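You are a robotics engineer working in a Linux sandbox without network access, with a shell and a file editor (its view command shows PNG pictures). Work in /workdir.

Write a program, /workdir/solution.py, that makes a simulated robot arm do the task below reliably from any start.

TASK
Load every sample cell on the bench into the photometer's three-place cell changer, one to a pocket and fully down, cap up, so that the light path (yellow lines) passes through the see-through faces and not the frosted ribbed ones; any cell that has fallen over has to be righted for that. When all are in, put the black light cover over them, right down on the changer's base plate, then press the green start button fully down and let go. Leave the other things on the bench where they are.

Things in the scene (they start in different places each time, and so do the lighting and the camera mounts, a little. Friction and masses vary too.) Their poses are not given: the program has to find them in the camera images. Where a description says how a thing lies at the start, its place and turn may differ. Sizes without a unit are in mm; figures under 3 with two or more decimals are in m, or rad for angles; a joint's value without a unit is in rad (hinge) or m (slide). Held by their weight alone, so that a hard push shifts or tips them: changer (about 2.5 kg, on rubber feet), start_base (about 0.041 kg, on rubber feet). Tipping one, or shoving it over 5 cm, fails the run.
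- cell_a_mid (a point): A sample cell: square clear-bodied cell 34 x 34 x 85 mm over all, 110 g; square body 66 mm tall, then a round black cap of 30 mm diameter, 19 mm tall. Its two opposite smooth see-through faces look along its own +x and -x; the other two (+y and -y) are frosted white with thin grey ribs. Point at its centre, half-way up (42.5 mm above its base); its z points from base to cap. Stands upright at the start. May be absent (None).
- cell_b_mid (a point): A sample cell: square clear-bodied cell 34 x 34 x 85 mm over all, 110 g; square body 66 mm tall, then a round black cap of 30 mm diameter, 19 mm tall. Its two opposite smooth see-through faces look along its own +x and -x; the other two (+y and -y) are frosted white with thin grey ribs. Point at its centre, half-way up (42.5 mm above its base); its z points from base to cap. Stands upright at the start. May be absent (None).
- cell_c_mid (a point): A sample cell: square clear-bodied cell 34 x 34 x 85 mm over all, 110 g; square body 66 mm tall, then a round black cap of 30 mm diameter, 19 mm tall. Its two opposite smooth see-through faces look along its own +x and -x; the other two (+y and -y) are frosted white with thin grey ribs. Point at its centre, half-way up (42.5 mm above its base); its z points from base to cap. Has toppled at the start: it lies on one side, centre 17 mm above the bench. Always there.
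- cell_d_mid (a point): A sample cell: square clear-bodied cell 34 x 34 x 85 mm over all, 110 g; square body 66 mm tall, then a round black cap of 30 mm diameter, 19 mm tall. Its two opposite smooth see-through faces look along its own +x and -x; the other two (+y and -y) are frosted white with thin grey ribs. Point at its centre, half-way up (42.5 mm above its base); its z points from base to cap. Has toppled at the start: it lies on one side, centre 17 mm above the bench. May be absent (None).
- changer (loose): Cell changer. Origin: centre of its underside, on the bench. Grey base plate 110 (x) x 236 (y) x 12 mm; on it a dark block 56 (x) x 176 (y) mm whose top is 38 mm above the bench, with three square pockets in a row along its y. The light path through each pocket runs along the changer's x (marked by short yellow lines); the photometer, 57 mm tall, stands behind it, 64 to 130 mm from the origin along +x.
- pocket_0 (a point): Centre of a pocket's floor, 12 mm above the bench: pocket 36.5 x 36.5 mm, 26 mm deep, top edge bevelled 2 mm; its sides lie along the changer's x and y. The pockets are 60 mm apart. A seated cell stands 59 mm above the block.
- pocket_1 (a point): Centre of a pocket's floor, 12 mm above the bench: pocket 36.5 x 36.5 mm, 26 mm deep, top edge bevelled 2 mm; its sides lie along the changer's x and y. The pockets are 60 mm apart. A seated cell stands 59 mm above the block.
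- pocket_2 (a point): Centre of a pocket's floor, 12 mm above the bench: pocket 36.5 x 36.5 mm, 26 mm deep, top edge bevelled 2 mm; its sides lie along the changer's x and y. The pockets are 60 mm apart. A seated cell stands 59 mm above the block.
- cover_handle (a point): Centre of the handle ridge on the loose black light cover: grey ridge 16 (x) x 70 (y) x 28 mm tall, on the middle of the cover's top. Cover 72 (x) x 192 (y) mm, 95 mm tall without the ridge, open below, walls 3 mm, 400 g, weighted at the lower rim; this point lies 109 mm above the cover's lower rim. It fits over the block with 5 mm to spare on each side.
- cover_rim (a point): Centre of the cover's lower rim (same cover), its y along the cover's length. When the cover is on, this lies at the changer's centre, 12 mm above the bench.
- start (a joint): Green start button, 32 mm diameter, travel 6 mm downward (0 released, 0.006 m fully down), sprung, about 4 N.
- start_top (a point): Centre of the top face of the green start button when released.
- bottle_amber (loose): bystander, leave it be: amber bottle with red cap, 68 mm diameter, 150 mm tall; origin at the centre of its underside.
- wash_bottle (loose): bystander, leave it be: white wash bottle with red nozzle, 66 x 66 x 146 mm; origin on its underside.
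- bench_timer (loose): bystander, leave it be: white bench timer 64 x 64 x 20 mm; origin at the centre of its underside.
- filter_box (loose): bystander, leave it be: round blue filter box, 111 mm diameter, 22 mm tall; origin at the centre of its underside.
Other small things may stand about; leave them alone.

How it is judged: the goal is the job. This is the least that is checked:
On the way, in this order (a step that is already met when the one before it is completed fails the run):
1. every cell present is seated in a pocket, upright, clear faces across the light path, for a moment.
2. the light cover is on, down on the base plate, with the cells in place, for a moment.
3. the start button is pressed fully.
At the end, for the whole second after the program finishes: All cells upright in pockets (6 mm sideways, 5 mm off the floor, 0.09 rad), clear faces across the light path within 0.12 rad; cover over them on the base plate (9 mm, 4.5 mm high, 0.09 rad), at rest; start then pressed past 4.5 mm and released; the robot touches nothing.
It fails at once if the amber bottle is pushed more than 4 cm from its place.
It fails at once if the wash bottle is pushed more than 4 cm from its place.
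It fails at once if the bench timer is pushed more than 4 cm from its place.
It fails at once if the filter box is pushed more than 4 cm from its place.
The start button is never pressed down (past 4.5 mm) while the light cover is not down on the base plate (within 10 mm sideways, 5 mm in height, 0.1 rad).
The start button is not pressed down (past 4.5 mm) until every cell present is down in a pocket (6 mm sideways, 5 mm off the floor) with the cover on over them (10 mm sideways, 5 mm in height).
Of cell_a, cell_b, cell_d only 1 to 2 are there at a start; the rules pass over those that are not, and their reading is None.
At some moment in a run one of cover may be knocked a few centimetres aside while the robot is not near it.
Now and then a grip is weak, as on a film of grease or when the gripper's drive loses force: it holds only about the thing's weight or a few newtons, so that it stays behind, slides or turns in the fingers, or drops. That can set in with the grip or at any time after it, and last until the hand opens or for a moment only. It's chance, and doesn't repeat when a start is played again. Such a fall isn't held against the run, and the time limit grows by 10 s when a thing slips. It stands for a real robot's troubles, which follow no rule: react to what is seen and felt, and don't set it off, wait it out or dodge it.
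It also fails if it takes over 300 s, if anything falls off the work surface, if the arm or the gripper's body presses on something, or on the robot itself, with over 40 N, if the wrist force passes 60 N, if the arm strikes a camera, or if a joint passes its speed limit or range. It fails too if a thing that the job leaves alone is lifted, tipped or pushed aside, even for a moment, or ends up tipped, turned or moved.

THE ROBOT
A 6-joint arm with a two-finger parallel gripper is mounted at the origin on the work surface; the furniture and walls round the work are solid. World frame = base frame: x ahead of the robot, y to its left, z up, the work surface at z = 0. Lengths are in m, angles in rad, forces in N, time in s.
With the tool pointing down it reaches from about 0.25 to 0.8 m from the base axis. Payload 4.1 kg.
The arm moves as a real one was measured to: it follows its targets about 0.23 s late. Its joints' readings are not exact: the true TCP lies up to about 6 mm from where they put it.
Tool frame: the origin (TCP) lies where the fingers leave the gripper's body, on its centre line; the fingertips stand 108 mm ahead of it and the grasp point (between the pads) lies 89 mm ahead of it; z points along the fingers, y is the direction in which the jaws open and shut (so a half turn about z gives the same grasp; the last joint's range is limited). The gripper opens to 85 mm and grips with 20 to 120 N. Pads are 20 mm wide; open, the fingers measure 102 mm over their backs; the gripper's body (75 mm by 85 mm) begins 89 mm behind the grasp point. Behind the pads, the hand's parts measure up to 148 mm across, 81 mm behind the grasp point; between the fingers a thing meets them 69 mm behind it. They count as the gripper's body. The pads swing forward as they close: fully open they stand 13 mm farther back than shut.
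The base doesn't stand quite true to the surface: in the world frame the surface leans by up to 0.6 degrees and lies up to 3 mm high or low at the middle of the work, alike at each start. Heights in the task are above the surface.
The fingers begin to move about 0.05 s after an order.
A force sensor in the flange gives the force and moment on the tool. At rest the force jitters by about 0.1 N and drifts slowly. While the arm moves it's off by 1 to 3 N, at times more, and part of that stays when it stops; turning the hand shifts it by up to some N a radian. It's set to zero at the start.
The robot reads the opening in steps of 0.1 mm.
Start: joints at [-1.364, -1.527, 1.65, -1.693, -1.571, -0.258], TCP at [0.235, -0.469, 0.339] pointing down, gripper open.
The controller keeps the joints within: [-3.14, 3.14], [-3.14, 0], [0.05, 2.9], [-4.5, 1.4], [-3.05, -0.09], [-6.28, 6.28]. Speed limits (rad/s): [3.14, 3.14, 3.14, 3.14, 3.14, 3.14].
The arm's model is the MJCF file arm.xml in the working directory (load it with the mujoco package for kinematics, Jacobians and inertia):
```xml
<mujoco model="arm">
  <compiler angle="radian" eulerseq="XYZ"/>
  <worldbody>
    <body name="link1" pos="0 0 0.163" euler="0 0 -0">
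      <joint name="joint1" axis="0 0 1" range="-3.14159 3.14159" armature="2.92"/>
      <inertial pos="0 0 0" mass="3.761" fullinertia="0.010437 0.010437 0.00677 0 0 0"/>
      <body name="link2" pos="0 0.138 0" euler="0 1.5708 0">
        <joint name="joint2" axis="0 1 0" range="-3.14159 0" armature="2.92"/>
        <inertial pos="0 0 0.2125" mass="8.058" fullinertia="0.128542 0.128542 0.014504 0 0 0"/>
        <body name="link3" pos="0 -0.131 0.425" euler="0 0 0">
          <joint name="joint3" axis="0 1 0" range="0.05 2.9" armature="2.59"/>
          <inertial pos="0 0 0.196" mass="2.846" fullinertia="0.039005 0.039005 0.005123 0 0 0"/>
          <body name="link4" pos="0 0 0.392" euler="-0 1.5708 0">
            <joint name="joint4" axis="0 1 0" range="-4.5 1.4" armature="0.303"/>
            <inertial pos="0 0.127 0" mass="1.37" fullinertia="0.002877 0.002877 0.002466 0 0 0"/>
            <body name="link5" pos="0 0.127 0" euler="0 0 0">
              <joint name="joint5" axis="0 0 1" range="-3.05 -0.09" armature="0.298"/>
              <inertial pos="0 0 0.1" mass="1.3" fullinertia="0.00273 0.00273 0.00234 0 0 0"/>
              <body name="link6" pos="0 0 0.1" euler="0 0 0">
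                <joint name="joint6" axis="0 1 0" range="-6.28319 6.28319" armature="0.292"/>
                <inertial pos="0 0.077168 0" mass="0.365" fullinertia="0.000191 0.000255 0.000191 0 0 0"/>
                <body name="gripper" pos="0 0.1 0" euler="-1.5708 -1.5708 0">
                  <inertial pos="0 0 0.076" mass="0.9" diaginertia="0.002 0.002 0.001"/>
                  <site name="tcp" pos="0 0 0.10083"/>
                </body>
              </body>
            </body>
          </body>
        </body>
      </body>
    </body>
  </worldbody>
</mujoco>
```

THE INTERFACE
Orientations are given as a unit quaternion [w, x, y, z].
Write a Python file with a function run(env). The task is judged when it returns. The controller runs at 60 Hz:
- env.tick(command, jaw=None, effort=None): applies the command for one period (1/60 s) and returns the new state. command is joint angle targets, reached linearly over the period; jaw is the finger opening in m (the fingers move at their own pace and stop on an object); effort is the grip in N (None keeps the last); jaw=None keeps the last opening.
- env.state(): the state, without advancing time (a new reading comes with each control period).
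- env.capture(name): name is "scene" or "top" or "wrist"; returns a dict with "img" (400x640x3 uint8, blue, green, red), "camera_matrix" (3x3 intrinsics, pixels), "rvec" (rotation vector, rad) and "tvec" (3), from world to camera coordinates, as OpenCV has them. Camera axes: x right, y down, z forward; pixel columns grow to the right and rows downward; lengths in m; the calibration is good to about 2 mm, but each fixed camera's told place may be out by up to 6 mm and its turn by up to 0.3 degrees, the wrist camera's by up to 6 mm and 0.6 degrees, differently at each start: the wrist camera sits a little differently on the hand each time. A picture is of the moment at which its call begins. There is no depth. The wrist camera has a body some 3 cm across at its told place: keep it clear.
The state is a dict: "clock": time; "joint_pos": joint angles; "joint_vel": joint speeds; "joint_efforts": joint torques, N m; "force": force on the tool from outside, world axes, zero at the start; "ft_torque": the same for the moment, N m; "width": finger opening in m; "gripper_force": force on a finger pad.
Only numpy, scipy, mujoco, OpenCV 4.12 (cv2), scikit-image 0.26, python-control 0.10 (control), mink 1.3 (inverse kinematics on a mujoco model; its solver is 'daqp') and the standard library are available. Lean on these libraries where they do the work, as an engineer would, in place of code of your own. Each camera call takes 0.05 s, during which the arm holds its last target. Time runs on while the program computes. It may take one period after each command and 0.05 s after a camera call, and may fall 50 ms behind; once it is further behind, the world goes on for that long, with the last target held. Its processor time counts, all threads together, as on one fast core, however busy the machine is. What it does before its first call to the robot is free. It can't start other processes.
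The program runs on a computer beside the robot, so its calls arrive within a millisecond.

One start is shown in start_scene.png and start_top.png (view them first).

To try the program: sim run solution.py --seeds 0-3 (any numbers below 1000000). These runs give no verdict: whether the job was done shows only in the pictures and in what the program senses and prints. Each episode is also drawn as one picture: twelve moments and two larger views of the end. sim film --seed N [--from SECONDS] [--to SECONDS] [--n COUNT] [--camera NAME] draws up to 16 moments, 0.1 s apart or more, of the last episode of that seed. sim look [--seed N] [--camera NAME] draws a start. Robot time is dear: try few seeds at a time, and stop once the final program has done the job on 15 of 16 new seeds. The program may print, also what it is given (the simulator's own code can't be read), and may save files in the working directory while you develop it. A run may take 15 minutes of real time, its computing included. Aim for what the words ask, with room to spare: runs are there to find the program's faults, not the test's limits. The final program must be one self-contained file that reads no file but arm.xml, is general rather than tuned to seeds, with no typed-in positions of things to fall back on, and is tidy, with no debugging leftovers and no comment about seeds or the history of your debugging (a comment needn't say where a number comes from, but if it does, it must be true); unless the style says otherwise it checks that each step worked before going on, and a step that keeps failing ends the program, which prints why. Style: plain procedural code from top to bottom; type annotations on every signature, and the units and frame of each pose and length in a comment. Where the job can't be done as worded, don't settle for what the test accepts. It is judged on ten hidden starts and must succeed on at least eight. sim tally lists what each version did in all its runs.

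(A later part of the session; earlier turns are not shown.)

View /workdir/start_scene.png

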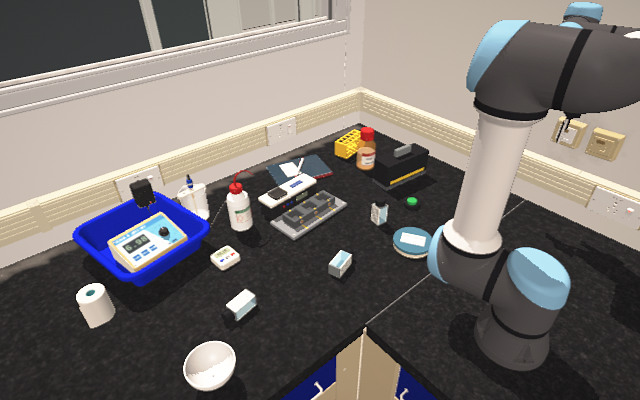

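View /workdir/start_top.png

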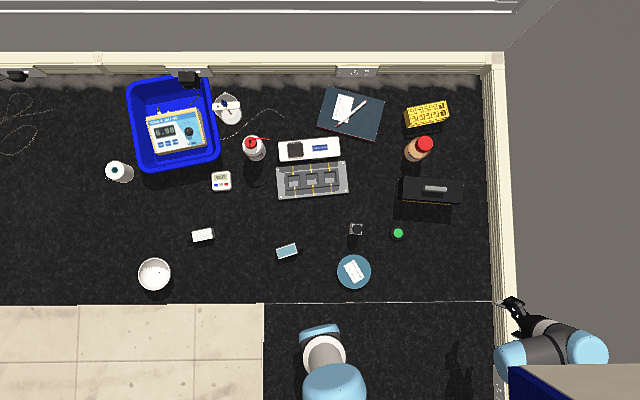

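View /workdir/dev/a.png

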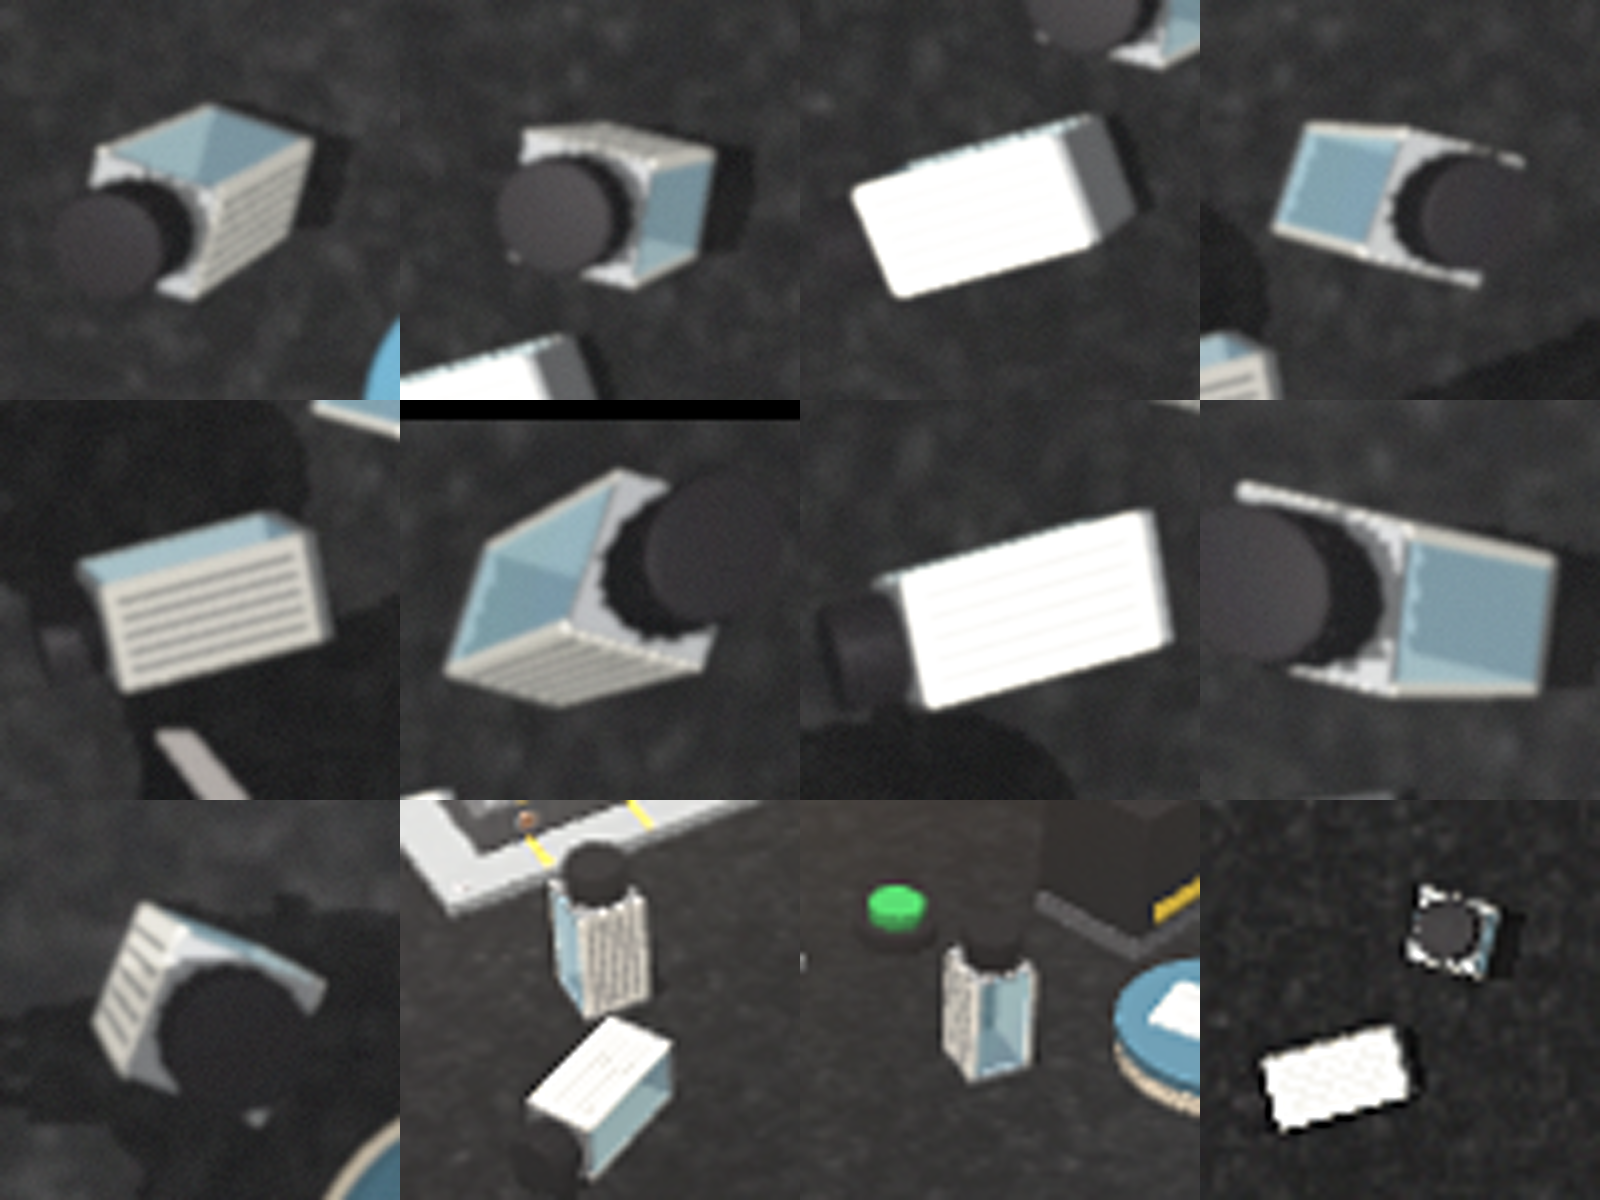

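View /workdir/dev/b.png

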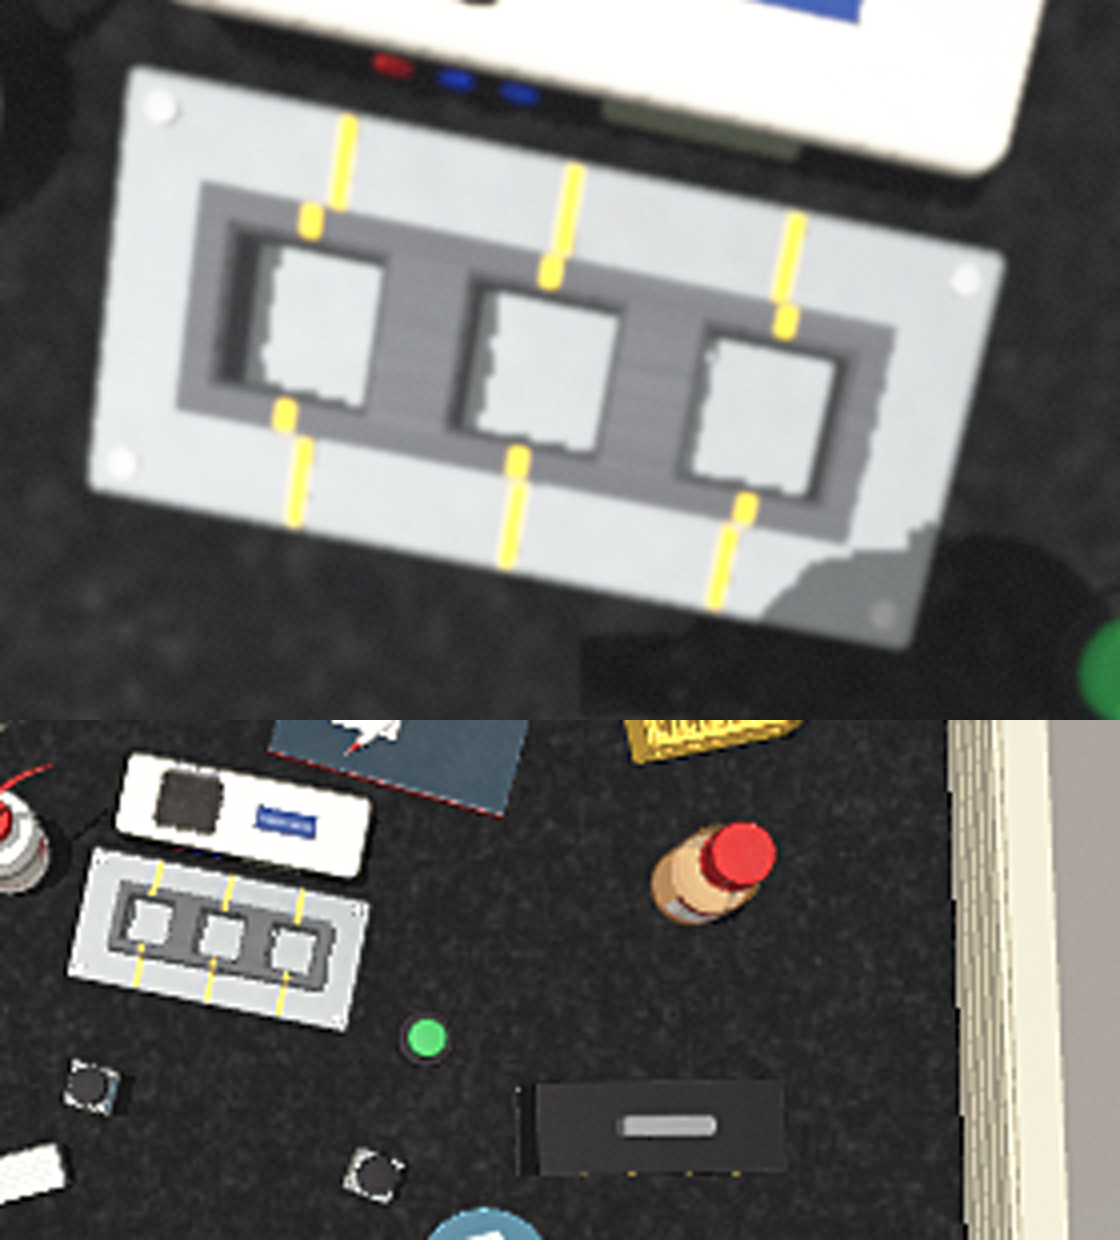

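```bash
cd /workdir; cat > dev/part1.py <<'E'
"""Load the sample cells into the changer, put the light cover on and press start.

Units: lengths in m, angles in rad, forces in N, times in s, picture places in pixels.
A pose is a 4x4 matrix that takes its own frame to the world frame, unless a comment names another.
Frames:
  world    the robot's base: x ahead, y left, z up
  hand     the tool frame moved to the grasp point: z along the fingers, y along the jaws' travel
  cell     centre of the underside: z towards the cap, x through the see-through faces
  changer  centre of the underside: x along the light path, y along the row of pockets
  cover    centre of the lower rim: y along its length, z up
  button   centre of the top face, z up
"""
import itertools
from dataclasses import dataclass, field
from typing import Any, Callable

import cv2
import mink
import mujoco
import numpy as np
from scipy import ndimage
from scipy.optimize import least_squares
from scipy.spatial.transform import Rotation

Array = np.ndarray

# ---------------------------------------------------------------- dimensions

RATE = 60  # control periods per s
GRASP_AHEAD = 0.089  # m, from the TCP to the grasp point along the tool's z
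TIP_AHEAD = 0.019  # m, from the grasp point to the fingertips along the hand's z
JAW_OPEN = 0.085  # m
CELL_HALF, CELL_BODY, CELL_TALL, CAP_RADIUS = 0.017, 0.066, 0.085, 0.015  # m, cell frame
PLATE_TOP, BLOCK_TOP = 0.012, 0.038  # m, along the changer's z
POCKET_Y = (-0.06, 0.0, 0.06)  # m, along the changer's y
HANDLE_TOP = 0.123  # m, along the cover's z
BUTTON_RADIUS = 0.016  # m

# A box is [lowest corner, highest corner], in m in the frame of the thing it belongs to.
CELL_BOX = np.array([[-CELL_HALF, -CELL_HALF, 0], [CELL_HALF, CELL_HALF, CELL_TALL]])
BODY_BOX = np.array([[-CELL_HALF, -CELL_HALF, 0], [CELL_HALF, CELL_HALF, CELL_BODY]])
PLATE_BOX = np.array([[-0.055, -0.118, 0], [0.055, 0.118, PLATE_TOP]])
BLOCK_BOX = np.array([[-0.028, -0.088, PLATE_TOP], [0.028, 0.088, BLOCK_TOP]])
PHOTOMETER_BOX = np.array([[0.064, -0.105, 0], [0.130, 0.105, 0.057]])
COVER_BOX = np.array([[-0.036, -0.096, 0], [0.036, 0.096, 0.095]])
HANDLE_BOX = np.array([[-0.008, -0.035, 0.095], [0.008, 0.035, HANDLE_TOP]])
BUTTON_BOX = np.array([[-0.025, -0.025, -0.03], [0.025, 0.025, 0]])

MODEL = mujoco.MjModel.from_xml_path("arm.xml")
KINEMATICS = mink.Configuration(MODEL)
IK_TASK = mink.FrameTask("tcp", "site", position_cost=1.0, orientation_cost=0.3)
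IK_LIMITS = [mink.ConfigurationLimit(MODEL)]


@dataclass
class View:
    """One picture and where it was taken from."""
    image: Array  # BGR, float32
    matrix: Array  # intrinsics, pixels
    camera: Array  # pose of the camera
    joints: Array  # rad, as read when it was taken
    clear: Array  # True for the pixels that the hand doesn't hide


@dataclass
class Robot:
    """The arm and what has been learnt about it."""
    env: Any
    target: Array  # rad, the last joint command
    mount: Array  # pose of the wrist camera in the hand frame
    offsets: Array = field(default_factory=lambda: np.zeros(6))  # rad, true joint angles less their readings
    yaw: float = 0.0  # rad, the hand's turn about the world's z, counted through whole turns


# ---------------------------------------------------------------- geometry

def pose_at(position: Any = (0, 0, 0), turn: Any = (0, 0, 0)) -> Array:
    """Pose from a position (m) and a rotation vector (rad), both in the parent frame."""
    pose = np.eye(4)
    pose[:3, :3] = cv2.Rodrigues(np.asarray(turn, float))[0]
    pose[:3, 3] = position
    return pose


def raised(pose: Array, height: float) -> Array:
    """The pose moved up the world's z by height (m)."""
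    return pose_at((0, 0, height)) @ pose


def apply(pose: Array, points: Any) -> Array:
    """Points (m) taken from the pose's own frame to its parent frame."""
    return np.asarray(points) @ pose[:3, :3].T + pose[:3, 3]


def heading(pose: Array) -> float:
    """Direction (rad) of the pose's x about the world's z."""
    return float(np.arctan2(pose[1, 0], pose[0, 0]))


def wrapped(angle: float) -> float:
    """The angle (rad) brought within half a turn of zero."""
    return (angle + np.pi) % (2 * np.pi) - np.pi


def hand_pose(position: Any, yaw: float, lean: Any = (0, 0, 0)) -> Array:
    """Hand at position (m, world), pointing down, turned by yaw and then by the rotation vector lean (rad, world)."""
    return pose_at(position, lean) @ pose_at(turn=(0, 0, yaw)) @ np.diag([1.0, -1.0, -1.0, 1.0])


def yaw_and_lean(hand: Array) -> tuple[float, Array]:
    """The yaw and lean (rad, world) that hand_pose needs to give this orientation."""
    axis = np.cross((0, 0, -1.0), hand[:3, 2])
    lean = axis / (np.linalg.norm(axis) + 1e-12) * np.arccos(np.clip(-hand[2, 2], -1, 1))
    return heading(pose_at(turn=-lean) @ hand), lean


def corners(box: Array) -> Array:
    """The box's eight corners (m, in its own frame)."""
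    return np.array(list(itertools.product(*box.T)))


def hand_boxes(opening: float) -> Array:
    """Boxes (m, hand frame) round the pads, fingers, knuckles, body and camera at this jaw opening (m)."""
    half = opening / 2
    return np.array([
        [[-0.011, half, -0.032], [0.011, half + 0.010, TIP_AHEAD]],
        [[-0.011, -half - 0.010, -0.032], [0.011, -half, TIP_AHEAD]],
        [[-0.018, half, -0.055], [0.018, half + 0.028, -0.022]],
        [[-0.018, -half - 0.028, -0.055], [0.018, -half, -0.022]],
        [[-0.020, -0.074, -0.110], [0.020, 0.074, -0.052]],
        [[-0.040, -0.045, -0.330], [0.040, 0.045, -0.082]],
        [[0.040, -0.022, -0.195], [0.092, 0.022, -0.148]]])


def forward(joints: Array) -> Array:
    """Pose of the hand at these true joint angles (rad)."""
    KINEMATICS.update(joints)
    return KINEMATICS.get_transform_frame_to_world("tcp", "site").as_matrix() @ pose_at((0, 0, GRASP_AHEAD))


def inverse(hand: Array, guess: Array) -> Array | None:
    """True joint angles (rad) near the guess that give the hand this pose; None if it is out of reach."""
    IK_TASK.set_target(mink.SE3.from_matrix(hand @ pose_at((0, 0, -GRASP_AHEAD))))
    KINEMATICS.update(guess)
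    for _ in range(40):
        if np.linalg.norm(IK_TASK.compute_error(KINEMATICS)) < 2e-5:
            return KINEMATICS.q.copy()
        step = mink.solve_ik(KINEMATICS, [IK_TASK], 1.0, "daqp", 1e-7, limits=IK_LIMITS)
        KINEMATICS.integrate_inplace(step / max(1.0, np.abs(step).max() / 0.4), 1.0)
    return None


# ---------------------------------------------------------------- pictures

def told_camera(shot: dict) -> Array:
    """Pose of the camera, as a capture tells it."""
    return np.linalg.inv(pose_at(np.ravel(shot["tvec"]), np.ravel(shot["rvec"])))


def project(matrix: Array, camera: Array, points: Array) -> Array:
    """Pixels of points (m), given in the same frame as the camera's pose."""
    rays = (points - camera[:3, 3]) @ camera[:3, :3] @ matrix.T
    return rays[..., :2] / np.maximum(rays[..., 2:], 1e-3)


def sample(picture: Array, pixels: Array) -> Array:
    """The picture's values at an (n, m, 2) array of pixels; zero outside it."""
    return cv2.remap(picture, pixels.astype(np.float32), None, cv2.INTER_LINEAR)


def paint(picture: Array, pixels: Array, value: Any) -> None:
    """Fill the convex hull of the pixels."""
    hull = cv2.convexHull(np.round(np.clip(pixels, -4e3, 4e3) * 16).astype(np.int32))
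    cv2.fillConvexPoly(picture, hull, value, shift=4)


def capture(robot: Robot, name: str = "wrist") -> View:
    """Take a picture; the wrist camera's pose comes from the joints and the mount, not as told."""
    state = robot.env.state()
    shot = robot.env.capture(name)
    matrix, joints = np.array(shot["camera_matrix"]), np.array(state["joint_pos"])
    camera, clear = told_camera(shot), np.ones(shot["img"].shape[:2], np.uint8)
    if name == "wrist":
        camera = forward(joints + robot.offsets) @ robot.mount
        for box in hand_boxes(state["width"])[:5]:
            paint(clear, project(matrix, robot.mount, corners(box)), 0)
        clear = cv2.erode(clear, np.ones((9, 9), np.uint8))
    return View(shot["img"].astype(np.float32), matrix, camera, joints, clear > 0)


def channel(view: View, colour: str) -> Array:
    """How strongly each pixel shows a colour: 'light', 'yellow' or 'green'."""
    weights = {"light": (1 / 3, 1 / 3, 1 / 3), "yellow": (-1, 0.5, 0.5), "green": (-0.5, 1, -0.5)}[colour]
    return np.maximum(cv2.transform(view.image, np.array([weights], np.float32)), 0)


def seen_from_above(view: View, picture: Array, low: Any, shape: Any, step: float, height: float) -> Array:
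    """The picture laid on the world's level plane at height (m): entry [i, j] lies at low + step * (i, j) (m)."""
    grid = np.array([[0, step, low[0]], [step, 0, low[1]], [0, 0, height], [0, 0, 1]])
    homography = view.matrix @ np.linalg.inv(view.camera)[:3] @ grid
    return cv2.warpPerspective(picture, homography, (shape[1], shape[0]), flags=cv2.INTER_LINEAR | cv2.WARP_INVERSE_MAP)


# ---------------------------------------------------------------- fitting outlines

# An outline maps the camera's place (m, the thing's frame) to edges by colour. Each edge point is a
# row of place (m), direction along the edge, and direction in which the colour falls, in that frame.
Outline = Callable[[Array], dict[str, Array]]


def edge_points(start: Any, end: Any, falling: Any, spacing: float = 0.004) -> Array:
    """Edge points along a straight edge (m, the thing's frame), short of its corners."""
    start, end = np.asarray(start, float), np.asarray(end, float)
    length = np.linalg.norm(end - start)
    share = np.linspace(0.003, length - 0.003, max(2, int(length / spacing))) / length
    places = start + np.outer(share, end - start)
    return np.hstack([places, np.tile(np.r_[(end - start) / length, falling], (len(places), 1))])


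def box_outline(box: Array, eye: Array, spacing: float, top_only: bool = False) -> Array:
    """Edge points round the faces of a light box that the eye (m, box's frame) sees, its underside left out."""
    shown = np.array([eye < box[0], eye > box[1]])
    shown[0, 2] = False
    edges = [np.zeros((0, 9))]
    for (a, b), side_a, side_b in itertools.product(((0, 1), (0, 2), (1, 2)), (0, 1), (0, 1)):
        if shown[side_a, a] == shown[side_b, b] or (top_only and (b, side_b) != (2, 1)):
            continue
        ends = box.copy()
        ends[:, a], ends[:, b] = box[side_a, a], box[side_b, b]
        axis, side = (b, side_b) if shown[side_a, a] else (a, side_a)
        edges.append(edge_points(*ends, np.eye(3)[axis] * (2 * side - 1), spacing))
    return np.vstack(edges)


def changer_outline(eye: Array) -> dict[str, Array]:
    """The plate's and the block's top edges and both sides of the yellow lines."""
    block = box_outline(BLOCK_BOX, eye, 0.008, top_only=True) * np.repeat([1, 1, -1], 3)
    lines = [edge_points((end * near, y + side * 0.0018, z), (end * far, y + side * 0.0018, z), (0, side, 0))
             for near, far, z in ((0.034, 0.054, PLATE_TOP), (0.020, 0.028, BLOCK_TOP))
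             for y in POCKET_Y for end in (-1, 1) for side in (-1, 1)]
    return {"light": np.vstack([box_outline(PLATE_BOX, eye, 0.008, top_only=True), block]), "yellow": np.vstack(lines)}


def behind_cap(points: Array, eye: Array) -> Array:
    """Which points the cap hides from the eye (all m, cell frame)."""
    rays = eye - points
    rays /= np.linalg.norm(rays, axis=1, keepdims=True)
    walk = points[:, None] + rays[:, None] * np.linspace(0, 0.05, 18)[:, None]
    inside = (np.hypot(walk[..., 0], walk[..., 1]) < CAP_RADIUS + 0.0015) & (walk[..., 2] > CELL_BODY - 1e-4)
    return (inside & (walk[..., 2] < CELL_TALL + 0.002)).any(axis=1)


def cell_outline(eye: Array) -> dict[str, Array]:
    """The outline of the cell's light body."""
    edges = box_outline(BODY_BOX, eye, 0.003)
    return {"light": edges[~behind_cap(edges[:, :3], eye)]}


def cover_outline(eye: Array) -> dict[str, Array]:
    """The top edges of the cover's handle."""
    return {"light": box_outline(HANDLE_BOX, eye, 0.002, top_only=True)}


def button_outline(eye: Array) -> dict[str, Array]:
    """The rim of the button's top, where its side doesn't show."""
    angles = np.linspace(0, 2 * np.pi, 48, endpoint=False)
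    out = np.c_[np.cos(angles), np.sin(angles), 0 * angles]
    edges = np.hstack([out * BUTTON_RADIUS, np.cross((0, 0, 1), out), out])
    return {"green": edges[out @ eye < BUTTON_RADIUS + 0.02]}


def match_edges(view: View, pose: Array, outline: Outline, reach: float) -> tuple[Array, int]:
    """Seek each edge point of a thing at this pose up to reach (pixels) across its edge.

    Returns a row of place (m, thing's frame), found pixel and edge normal for each one found, and how many were sought.
    """
    camera = np.linalg.inv(pose) @ view.camera
    steps = np.arange(-reach - 2, reach + 2.1, 0.5)
    rows, sought = [np.zeros((0, 7))], 0
    for colour, edges in outline(camera[:3, 3]).items():
        if not len(edges):
            continue
        pixels = project(view.matrix, camera, edges[:, :3])
        along, falling = (project(view.matrix, camera, edges[:, :3] + 1e-3 * edges[:, k:k + 3]) - pixels for k in (3, 6))
        normals = along[:, ::-1] * (1, -1) / np.linalg.norm(along, axis=1, keepdims=True)
        normals *= np.sign(np.sum(normals * falling, axis=1, keepdims=True))
        lines = pixels[:, None] + normals[:, None] * steps[:, None]
        in_sight = sample(view.clear.astype(np.float32), lines).min(axis=1) > 0.99
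        levels = ndimage.gaussian_filter1d(sample(channel(view, colour), lines), 1.0, axis=1)
        fall = np.maximum(-np.gradient(levels, axis=1), 0)
        best = 4 + np.argmax((fall / (levels + 20))[:, 4:-4], axis=1)
        weights = fall ** 2 * (np.abs(np.arange(len(steps)) - best[:, None]) <= 4)
        shift = weights @ steps / (weights.sum(axis=1) + 1e-9)
        found = in_sight & (weights.max(axis=1) > 2.5 ** 2)
        rows.append(np.hstack([edges[:, :3], pixels + normals * shift[:, None], normals])[found])
        sought += int(in_sight.sum())
    return np.vstack(rows), sought


def edge_errors(view: View, camera: Array, pose: Array, matches: Array) -> Array:
    """How far (pixels) the matched edges lie outside those of a thing at this pose."""
    pixels = project(view.matrix, camera, apply(pose, matches[:, :3]))
    return np.sum((matches[:, 3:5] - pixels) * matches[:, 5:], axis=1)


def nudged(pose: Array, change: Array) -> Array:
    """The pose shifted (m) and turned about its origin (rad), along the parent frame's axes."""
    moved = pose_at(turn=change[3:6]) @ pose
    moved[:3, 3] = pose[:3, 3] + change[:3]
    return moved


def fit_outline(views: list[View], start: Array, outline: Outline, doubt: Any, reaches: Any) -> tuple[Array, float]:
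    """Refine a pose on the views' edges; doubt is how far each of its six world coordinates may be out (m, rad).

    Returns the pose and the share of edge points that agree with it.
    """
    scale = np.r_[doubt, 0.4]  # the last unknown is the spread of light edges by blur, in pixels
    change, agreed = np.zeros(7), 0.0
    for reach in reaches:
        matched = [match_edges(view, nudged(start, change * scale), outline, reach) for view in views]

        def errors(trial: Array) -> Array:
            pose = nudged(start, trial * scale)
            edges = [edge_errors(view, view.camera, pose, rows) for view, (rows, _) in zip(views, matched)]
            return np.r_[np.concatenate(edges) - trial[6] * scale[6], trial]

        result = least_squares(errors, change, loss="cauchy", f_scale=0.25 * reach, max_nfev=12)
        change = result.x
        agreed = np.sum(np.abs(result.fun[:-7]) < 1.0) / max(20, sum(sought for _, sought in matched))
    return nudged(start, change * scale), float(agreed)
E
cat > dev/t1.py <<'E'
import sys,pickle,time; sys.path.insert(0,'dev')
from part1 import *
out,log=pickle.load(open('data/p1_ba2c.pkl','rb'))
class Env:
    def __init__(s,c): s.c=c
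    def state(s): return s.c['s']
    def capture(s,n): return s.c
mount=np.linalg.inv(forward(out[2]['s']['joint_pos']))@told_camera(out[2])
V=[capture(Robot(Env(c),None,mount),c['name']) for c in out]
p=pose_at((.645,.07,0),(0,0,-.17))
a=seen_from_above(V[9],V[9].image,(.5,-.1),(600,700),.0005,.012); cv2.imwrite('dev/b.png',a)
def draw(v,p,ol):
    im=cv2.resize(v.image*(0.6+0.4*v.clear[...,None]),None,fx=2,fy=2)
    r,_=match_edges(v,p,ol,2)
    for a,b in zip(project(v.matrix,v.camera,apply(p,r[:,:3])),r[:,3:5]):
        cv2.circle(im,tuple(np.int32(a*2+1)),1,(0,0,255),-1);cv2.circle(im,tuple(np.int32(b*2+1)),1,(0,255,0),-1)
    return im
ims=[]
for i in [1,9,10,11,12,13,5]:
    t=time.time();q,ag=fit_outline([V[i]],p,changer_outline,[.02,.02,.005,.005,.005,.1],[14,8,4,2,2]);print(i,q[:3,3].round(4),round(heading(q),4),ag,time.time()-t)
    if i==1:p=q
    ims.append(draw(V[i],q,changer_outline))
cv2.imwrite('dev/a.png',np.vstack([ims[1],ims[3]]))
t=time.time();print(inverse(hand_pose((.5,.1,.1),.3),out[5]['s']['joint_pos']),time.time()-t)
E
python dev/t1.py
```

View /workdir/dev/a.png

```text
1 [ 0.6719  0.078  -0.0049] -0.1997 0.950920245398773 0.03603506088256836
9 [ 0.6648  0.0754 -0.0007] -0.1983 0.9439252336448598 0.03794455528259277
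10 [ 0.6703  0.0792 -0.    ] -0.1976 0.9651162790697675 0.029739856719970703
11 [0.6676 0.0697 0.    ] -0.1968 0.9607843137254902 0.04002737998962402
12 [ 0.6736  0.0726 -0.0007] -0.1977 0.9701492537313433 0.039873600006103516
13 [ 0.6676  0.0697 -0.0007] -0.193 0.8926174496644296 0.040705204010009766
5 [0.6713 0.0743 0.    ] -0.1918 0.7857142857142857 0.029196500778198242
[-0.06852365 -1.44834237  1.96895621 -2.09141619 -1.5707929  -0.36851998] 0.0014841556549072266
[ WARN:0@0.523] global loadsave.cpp:1063 imwrite_ Unsupported depth image for selected encoder is fallbacked to CV_8U.
```

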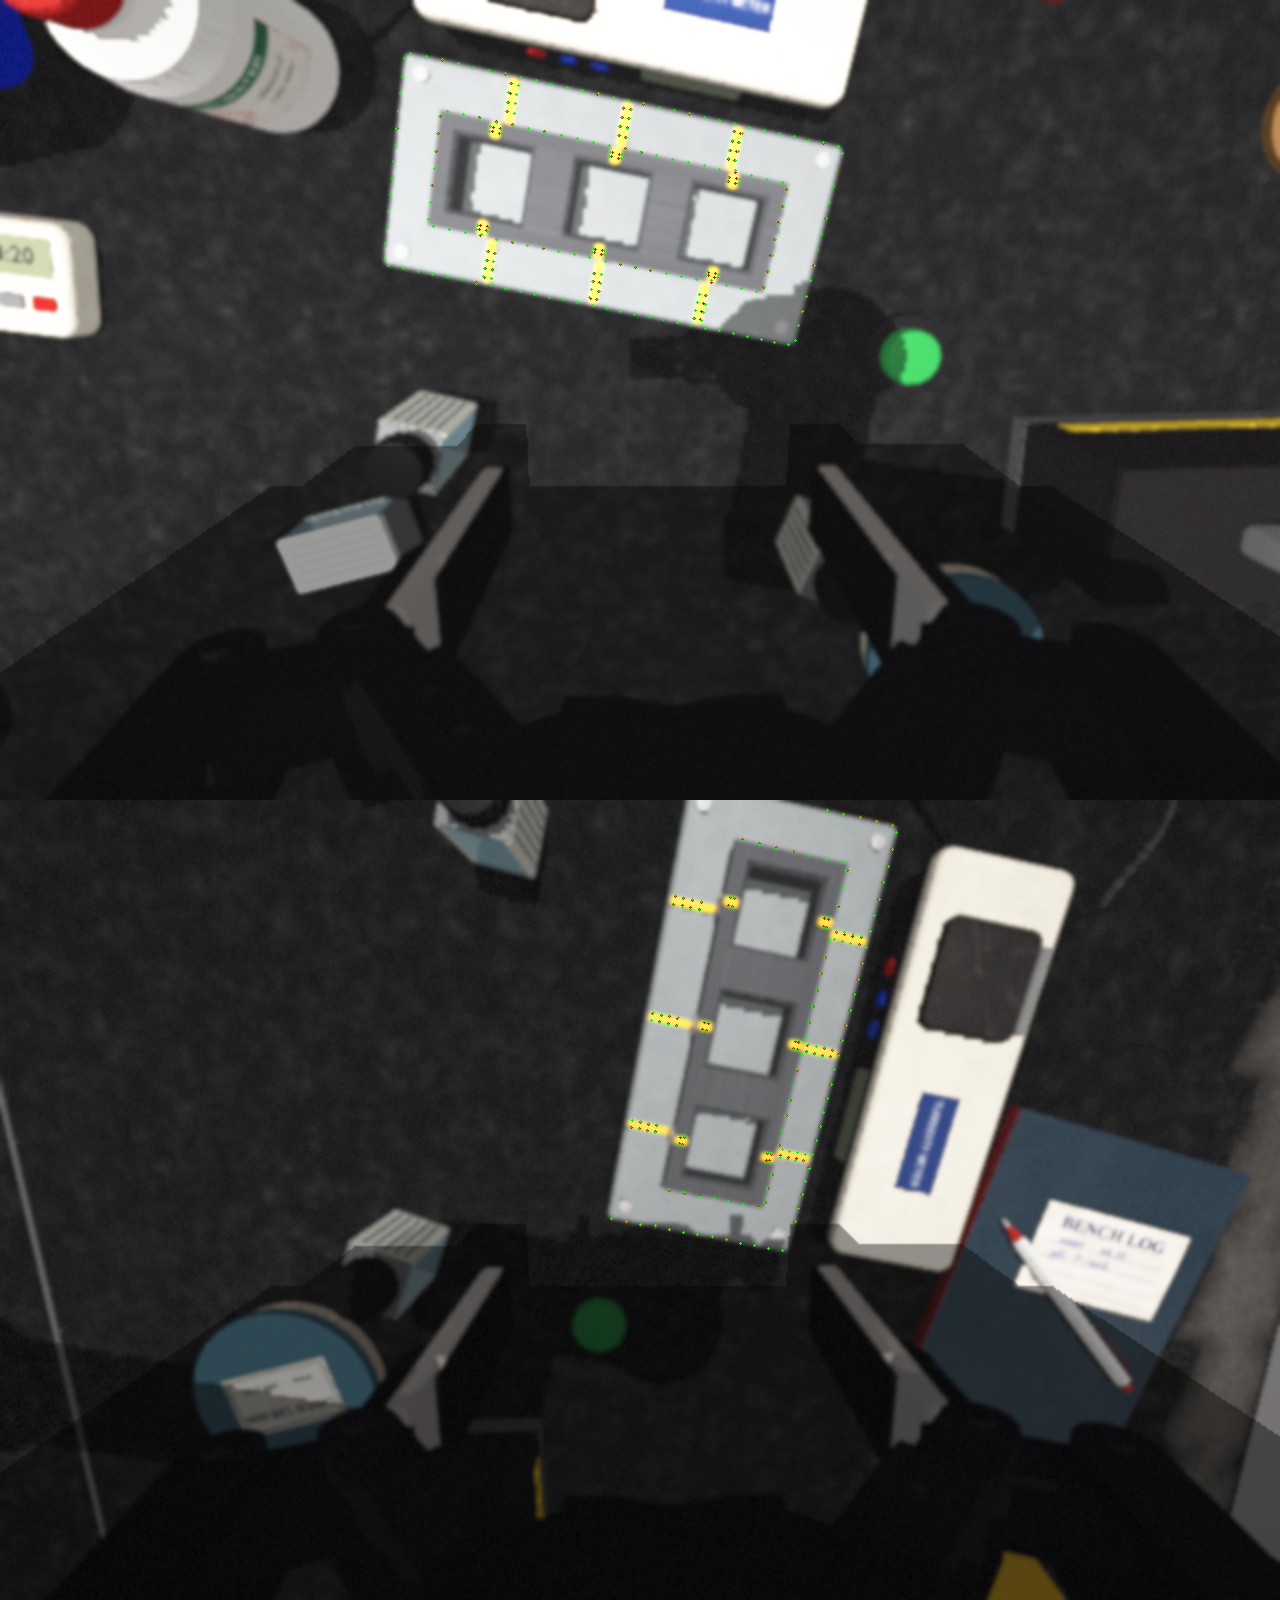

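```bash
cd /workdir; python - <<'E'
s=open('dev/part1.py').read()
a=s.index("        [[-0.011, half, -0.032]"); b=s.index("        [[-0.040, -0.045")
s=s[:a]+"""        [[-0.011, half, -0.060], [0.011, half + 0.011, TIP_AHEAD]],
        [[-0.011, -half - 0.011, -0.060], [0.011, -half, TIP_AHEAD]],
        [[-0.016, -half - 0.026, -0.080], [0.016, half + 0.026, -0.056]],
        [[-0.018, -0.074, -0.110], [0.018, 0.074, -0.068]],
"""+s[b:]
s=s.replace('hand_boxes(state["width"])[:5]','hand_boxes(state["width"])[:4]')
open('dev/part1.py','w').write(s)
E
cat > dev/part2.py <<'E'


# ---------------------------------------------------------------- moving

class Failure(Exception):
    """A step that could not be done; its message says why."""


def hand_now(robot: Robot) -> Array:
    """Pose of the hand, from the joint readings."""
    return forward(np.array(robot.env.state()["joint_pos"]) + robot.offsets)


def hold(robot: Robot, seconds: float) -> list[dict]:
    """Keep the last target for a while and return the states read meanwhile."""
    return [robot.env.tick(robot.target) for _ in range(round(seconds * RATE))]


def settle(robot: Robot, tolerance: float = 4e-4) -> None:
    """Wait until the joints have caught up with their targets to within tolerance (rad)."""
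    for _ in range(RATE):
        if np.abs(robot.env.tick(robot.target)["joint_pos"] - robot.target).max() < tolerance:
            return


def steady_force(robot: Robot) -> Array:
    """The force on the tool (N, world axes), averaged over a moment at rest."""
    return np.mean([state["force"] for state in hold(robot, 0.1)], axis=0)


def set_jaws(robot: Robot, opening: float, effort: float | None = None) -> float:
    """Move the fingers to an opening (m) or against a thing, and return the opening they stop at (m)."""
    widths = []
    while len(widths) < 2 * RATE and (len(widths) < 15 or np.ptp(widths[-8:]) > 2e-4):
        widths.append(robot.env.tick(robot.target, opening, effort)["width"])
    return widths[-1]


def path_between(start: Array, start_yaw: float, goal: Array) -> tuple[list[Array], float]:
    """Closely spaced hand poses along a straight line, and the yaw (rad, through whole turns) they end at."""
    lean, (yaw, goal_lean) = yaw_and_lean(start)[1], yaw_and_lean(goal)
    turn = wrapped(yaw - start_yaw)
    if abs(start_yaw + turn) > 1.4 * np.pi:
        turn -= np.sign(turn) * 2 * np.pi
    shift = goal[:3, 3] - start[:3, 3]
    count = 3 + int(max(np.linalg.norm(shift) / 0.02, abs(turn) / 0.15, np.linalg.norm(goal_lean - lean) / 0.08))
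    return [hand_pose(start[:3, 3] + share * shift, start_yaw + share * turn, lean + share * (goal_lean - lean))
            for share in np.linspace(0, 1, count)], start_yaw + turn


def joint_path(robot: Robot, goal: Array) -> tuple[CubicSpline, float]:
    """Joint commands (rad) against the share of a straight move to the goal pose, and the move's length (m)."""
    joints = [robot.target + robot.offsets]
    poses, yaw = path_between(forward(joints[0]), robot.yaw, goal)
    for pose in poses[1:]:
        joints.append(inverse(pose, joints[-1]))
        if joints[-1] is None:
            raise Failure(f"the arm can't reach {np.round(pose[:3, 3], 3)}")
    robot.yaw = yaw
    length = float(np.linalg.norm(goal[:3, 3] - poses[0][:3, 3]))
    return CubicSpline(np.linspace(0, 1, len(joints)), np.array(joints) - robot.offsets), length


def move(robot: Robot, goal: Array, speed: float = 0.55, wait: bool = True) -> None:
    """Take the hand straight to the goal pose, at no more than speed (m/s)."""
    path, length = joint_path(robot, goal)
    sweep = np.abs(path(np.linspace(0, 1, 20), 1)).max(axis=0)  # rad per whole move
    seconds = max(0.25, np.pi / 2 * length / speed, np.sqrt(length / speed), *(np.pi / 2 * sweep / JOINT_SPEEDS),
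                  0.7 * np.sqrt(sweep.max()))
    for phase in np.linspace(0, np.pi, int(seconds * RATE) + 1)[1:]:
        robot.target = path((1 - np.cos(phase)) / 2)
        robot.env.tick(robot.target)
    if wait:
        settle(robot)


def feel(robot: Robot, goal: Array, speed: float, limit: float) -> bool:
    """Creep to the goal pose at speed (m/s); stop and return True if the force changes by over limit (N)."""
    path, length = joint_path(robot, goal)
    resting = steady_force(robot)
    ticks = max(1, int(length / speed * RATE))
    for tick in range(1, ticks + RATE // 2):
        robot.target = path(min(1.0, tick / ticks))
        state = robot.env.tick(robot.target)
        if np.linalg.norm(state["force"] - resting) > limit:
            robot.target = np.array(state["joint_pos"])
            hold(robot, 0.3)
            return True
    return False


def travel(robot: Robot, goal: Array) -> None:
    """Take the empty hand to the goal pose, crossing the bench above everything on it."""
    start = forward(robot.target + robot.offsets)
    if start[2, 3] < CRUISE_HEIGHT - 0.002:
        move(robot, raised(start, CRUISE_HEIGHT - start[2, 3]), wait=False)
    if goal[2, 3] < CRUISE_HEIGHT - 0.002:
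        move(robot, raised(goal, CRUISE_HEIGHT - goal[2, 3]), wait=False)
    move(robot, goal)


def look(robot: Robot, point: Array, distance: float, yaw: float, lean: Any = (0, 0, 0)) -> View:
    """Take a wrist picture with the point (m, world) at a distance (m) from the camera along the hand's z."""
    hand = hand_pose(point, yaw, lean)
    travel(robot, hand @ pose_at(-robot.mount[:3, 3] - (0, 0, distance)))
    return capture(robot)


# ---------------------------------------------------------------- finding things from the top camera

def top_map(view: View, colour: str, height: float) -> Array:
    """The bench in front of the robot, from above, for things whose top is at height (m)."""
    return seen_from_above(view, channel(view, colour), MAP_LOW, MAP_SHAPE, MAP_STEP, height)


def match_pattern(layers: list[tuple[Array, list]], radius: float, yaws: Array) -> tuple[Array, float]:
    """Best place and turn on the bench for a pattern; returns the pose and the mean correlation.

    Each layer is a top map and the (box, value) patches expected in it within radius (m) of the thing's origin.
    """
    half = int(radius / MAP_STEP)
    best = (-1.0, np.eye(4))
    for yaw in yaws:
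        turn, score = pose_at(turn=(0, 0, yaw)), 0.0
        for picture, patches in layers:
            pattern = np.zeros((2 * half + 1,) * 2, np.float32)
            for box, value in patches:
                paint(pattern, apply(turn, corners(box))[:, 1::-1] / MAP_STEP + half, value)
            score = score + cv2.matchTemplate(picture, cv2.blur(pattern, (2, 2)), cv2.TM_CCOEFF_NORMED) / len(layers)
        if score.max() > best[0]:
            place = MAP_LOW + MAP_STEP * (np.array(np.unravel_index(score.argmax(), score.shape)) + half)
            best = (float(score.max()), pose_at((*place, 0)) @ turn)
    return best[1], best[0]


def spot_changer(top: View) -> Array:
    """Rough pose of the changer."""
    pockets = [CELL_BOX + (0, y, 0) for y in POCKET_Y]
    lines = [np.array([[end * 0.02, y - 0.002, 0], [end * 0.055, y + 0.002, 0]]) for y in POCKET_Y for end in (-1, 1)]
    light = [(PLATE_BOX, 1.0), (BLOCK_BOX, 0.4), (PHOTOMETER_BOX, 1.0)] + [(box, 1.0) for box in pockets]
    layers = [(top_map(top, "light", PLATE_TOP), light), (top_map(top, "yellow", PLATE_TOP), [(box, 1.0) for box in lines])]
    pose, score = match_pattern(layers, 0.135, np.radians(np.arange(-90, 90, 3)))
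    print('changer', score)
    if score < 0.3:
        raise Failure("the changer is not to be seen")
    return fit_outline([top], pose, changer_outline, (0.01, 0.01, 1e-3, 1e-3, 1e-3, 0.05), (3, 2))[0]


# ---------------------------------------------------------------- calibration

def calibrate(robot: Robot, views: list[View], changer: Array) -> Array:
    """Solve for the camera's mount and the joint offsets from wrist views of the changer; returns its pose."""
    # The unknowns: changer pose (6), mount (6), offsets of joints 2 to 5, spread of light edges.
    scale = np.repeat([0.01, 0.02, 0.004, 0.007, 0.003, 0.4], [3, 3, 3, 3, 4, 1])
    matched = []
    for view in views:
        pose, agreed = fit_outline([view], changer, changer_outline, (0.015, 0.015, 0.005, 0.01, 0.01, 0.03), (14, 7, 3, 2))
        if agreed > 0.6:
            matched.append((view, match_edges(view, pose, changer_outline, 2)[0]))
    if len(matched) < 4:
        raise Failure("too few wrist pictures show the changer clearly enough to calibrate the camera")

    def unpack(trial: Array) -> tuple[Array, Array, Array, float]:
        change = trial * scale
        return nudged(changer, change[:6]), nudged(robot.mount, change[6:12]), np.r_[0, change[12:16], 0], change[16]

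    def errors(trial: Array) -> Array:
        pose, mount, offsets, spread = unpack(trial)
        edges = [edge_errors(view, forward(view.joints + offsets) @ mount, pose, rows) for view, rows in matched]
        return np.r_[np.concatenate(edges) - spread, 2 * trial]

    result = least_squares(errors, np.zeros(len(scale)), loss="soft_l1", f_scale=0.7)
    changer, robot.mount, robot.offsets, _ = unpack(result.x)
    print('cal', len(matched), (result.x*scale*1e3).round(1), np.median(np.abs(result.fun)).round(3))
    for view in views:
        view.camera = forward(view.joints + robot.offsets) @ robot.mount
    return changer


def calibration_views(robot: Robot, changer: Array) -> list[View]:
    """Wrist pictures of the changer with the hand turned and leaning in different ways."""
    quarter = np.pi / 2
    stances = ((-quarter, (0, 0, 0), 0.45), (0, (0.45, 0, 0), 0.42), (0, (0, 0, 0), 0.39), (2 * quarter, (0, -0.45, 0), 0.42),
               (2 * quarter, (0, 0, 0), 0.39), (quarter, (-0.4, 0, 0), 0.45))
    return [look(robot, changer[:3, 3], distance, heading(changer) + yaw, lean) for yaw, lean, distance in stances]


def survey_views(robot: Robot) -> list[View]:
    """Wrist pictures that between them cover the bench in front of the robot."""
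    spots = [(0.66, 0.38), (0.42, 0.42), (0.42, 0.14), (0.42, -0.14), (0.66, -0.14), (0.6, 0.12)]
    return [look(robot, np.array([x, y, 0]), 0.52, 0.0) for x, y in spots]


def connect(env: Any) -> Robot:
    """The robot as it stands, with the wrist camera where it is told to be."""
    joints = np.array(env.state()["joint_pos"])
    hand = forward(joints)
    return Robot(env, joints, np.linalg.inv(hand) @ told_camera(env.capture("wrist")), yaw=yaw_and_lean(hand)[0])
E
python - <<'E'
s=open('dev/part1.py').read()
s=s.replace("from scipy.optimize import least_squares\nfrom scipy.spatial.transform import Rotation\n","from scipy.interpolate import CubicSpline\nfrom scipy.optimize import least_squares\n")
s=s.replace('''MODEL = mujoco''','''CRUISE_HEIGHT = 0.205  # m, world z of the grasp point at which the fingers clear the tallest things
JOINT_SPEEDS = np.array([1.3, 1.3, 1.5, 2.0, 2.0, 2.3])  # rad/s, the most that is asked of each joint
MAP_LOW, MAP_STEP, MAP_SHAPE = np.array([0.15, -0.6]), 0.003, (280, 440)  # top maps: corner and step in m, world

MODEL = mujoco''')
open('dev/part1.py','w').write(s)
E
cat > dev/rec.py <<'E'
import pickle,hashlib,numpy as np
class Rec:
    def __init__(s,env): s.e=env; s.shots=[]; s.log=[]; s.marks=[]
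    def state(s): return s.e.state()
    def tick(s,c,jaw=None,effort=None):
        r=s.e.tick(c,jaw,effort); s.log.append(np.r_[r['clock'],c,r['joint_pos'],r['force'],r['ft_torque'],r['width'],r['gripper_force']]); return r
    def capture(s,n):
        st=s.e.state(); c=s.e.capture(n); s.shots.append(dict(c,name=n,s=st)); return c
    def save(s,tag):
        k=hashlib.md5(np.round(s.shots[0]['camera_matrix'],3).tobytes()+np.round(s.shots[0]['tvec'],4).tobytes()).hexdigest()[:4]
        pickle.dump((s.shots,np.array(s.log)),open(f'/workdir/data/{tag}_{k}.pkl','wb')); print('saved',tag,k)
E
cat > dev/drv.py <<'E'

def run(env):
    env=Rec(env)
    try:
        robot=connect(env); top=capture(robot,'top'); capture(robot,'scene')
        ch=spot_changer(top); print(ch[:3,3],heading(ch),env.state()['clock'])
        v=calibration_views(robot,ch); print(env.state()['clock'])
        v+=survey_views(robot); print(env.state()['clock'])
        ch=calibrate(robot,v,ch); print(ch[:3,3],ch[:3,2],heading(ch),env.state()['clock'])
    finally: env.save('p2')
E
cat dev/part1.py dev/part2.py dev/rec.py dev/drv.py > dev/p2.py; sim run dev/p2.py --seeds 5,11,16,18
```

```text
seed 5: ran (26.61 s, 0.59 s of it while the program computed)
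  peaks (forces smoothed over 0.04 s; joint_speed as a share of its limit): {'wrist_N': 2.27, 'joint_speed': 0.72}
  printed:
    changer 0.7858359217643738
    [ 6.36061302e-01 -1.38199414e-02 -1.64095321e-04] -0.09138735823197568 0.3833
    14.8333
    24.95
    cal 8 [  4.8  -3.1  -1.5   7.2  -3.2   2.3  -3.2  -0.7  -3.4   1.3  -1.1  -9.2
      -0.6  -0.5   0.3   1.9 179.3] 0.323
    [ 0.64085339 -0.01687477 -0.00163247] [-0.00319138 -0.0071777   0.99996915] -0.08912277531541882 25.3083
    saved p2 a06a
seed 11: ran (26.62 s, 0.6 s of it while the program computed)
  peaks (forces smoothed over 0.04 s; joint_speed as a share of its limit): {'wrist_N': 2.26, 'joint_speed': 0.72}
  printed:
    changer 0.7418868541717529
    [ 6.44139661e-01  3.41753761e-02 -1.84733794e-04] -0.19063904152049693 0.375
    14.9583
    24.9417
    cal 7 [ 1.170e+01 -2.400e+00 -1.800e+00  8.100e+00 -2.100e+00 -1.300e+00
      6.300e+00  3.000e-01 -3.000e+00  9.100e+00 -5.000e-01 -5.000e+00
      1.000e-01 -5.000e-01 -5.000e-01  1.000e+00  3.149e+02] 0.302
    [ 0.65581084  0.03177344 -0.00201195] [-0.00206453 -0.0080602   0.99996538] -0.19191841398072193 25.3167
    saved p2 a06a
seed 16: ran (26.69 s, 0.57 s of it while the program computed)
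  peaks (forces smoothed over 0.04 s; joint_speed as a share of its limit): {'wrist_N': 2.15, 'joint_speed': 0.72}
  printed:
    changer 0.8448914885520935
    [ 6.35540020e-01  4.95410923e-02 -1.01130961e-04] -0.06264425441778047 0.3667
    14.9833
    25.0333
    cal 9 [  5.6   2.   -1.3   5.8 -12.8  -2.    4.9   1.9   2.1   2.9  -0.1  -6.3
      -0.1  -0.2   0.4   1.3   8.8] 0.356
    [ 0.64109381  0.05156139 -0.0014231 ] [-0.01281968 -0.00580974  0.99990095] -0.06463601782617645 25.3917
    saved p2 a06a
seed 18: ran (26.44 s, 0.62 s of it while the program computed)
  peaks (forces smoothed over 0.04 s; joint_speed as a share of its limit): {'wrist_N': 2.07, 'joint_speed': 0.72}
  printed:
    changer 0.8396074771881104
    [ 5.95499166e-01 -4.04875397e-02 -2.59584695e-04] -0.16783570453119692 0.375
    14.6417
    24.7417
    cal 11 [ 6.000e-01 -8.800e+00 -1.700e+00  9.700e+00  1.900e+00 -3.000e+00
      4.900e+00 -2.000e-01  2.900e+00  8.000e-01 -1.200e+00 -9.400e+00
     -6.000e-01  2.000e-01  8.000e-01  1.800e+00  2.121e+02] 0.317
    [ 0.59606949 -0.04927469 -0.00196822] [ 0.0019487  -0.00967373  0.99995131] -0.17084235734801942 25.1417
    saved p2 a06a
seed 5 drawn, picture: /workdir/pics/film_6_5.png
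seed 11 drawn, picture: /workdir/pics/film_6_11.png
seed 16 drawn, picture: /workdir/pics/film_6_16.png
seed 18 drawn, picture: /workdir/pics/film_6_18.png
4 run
```

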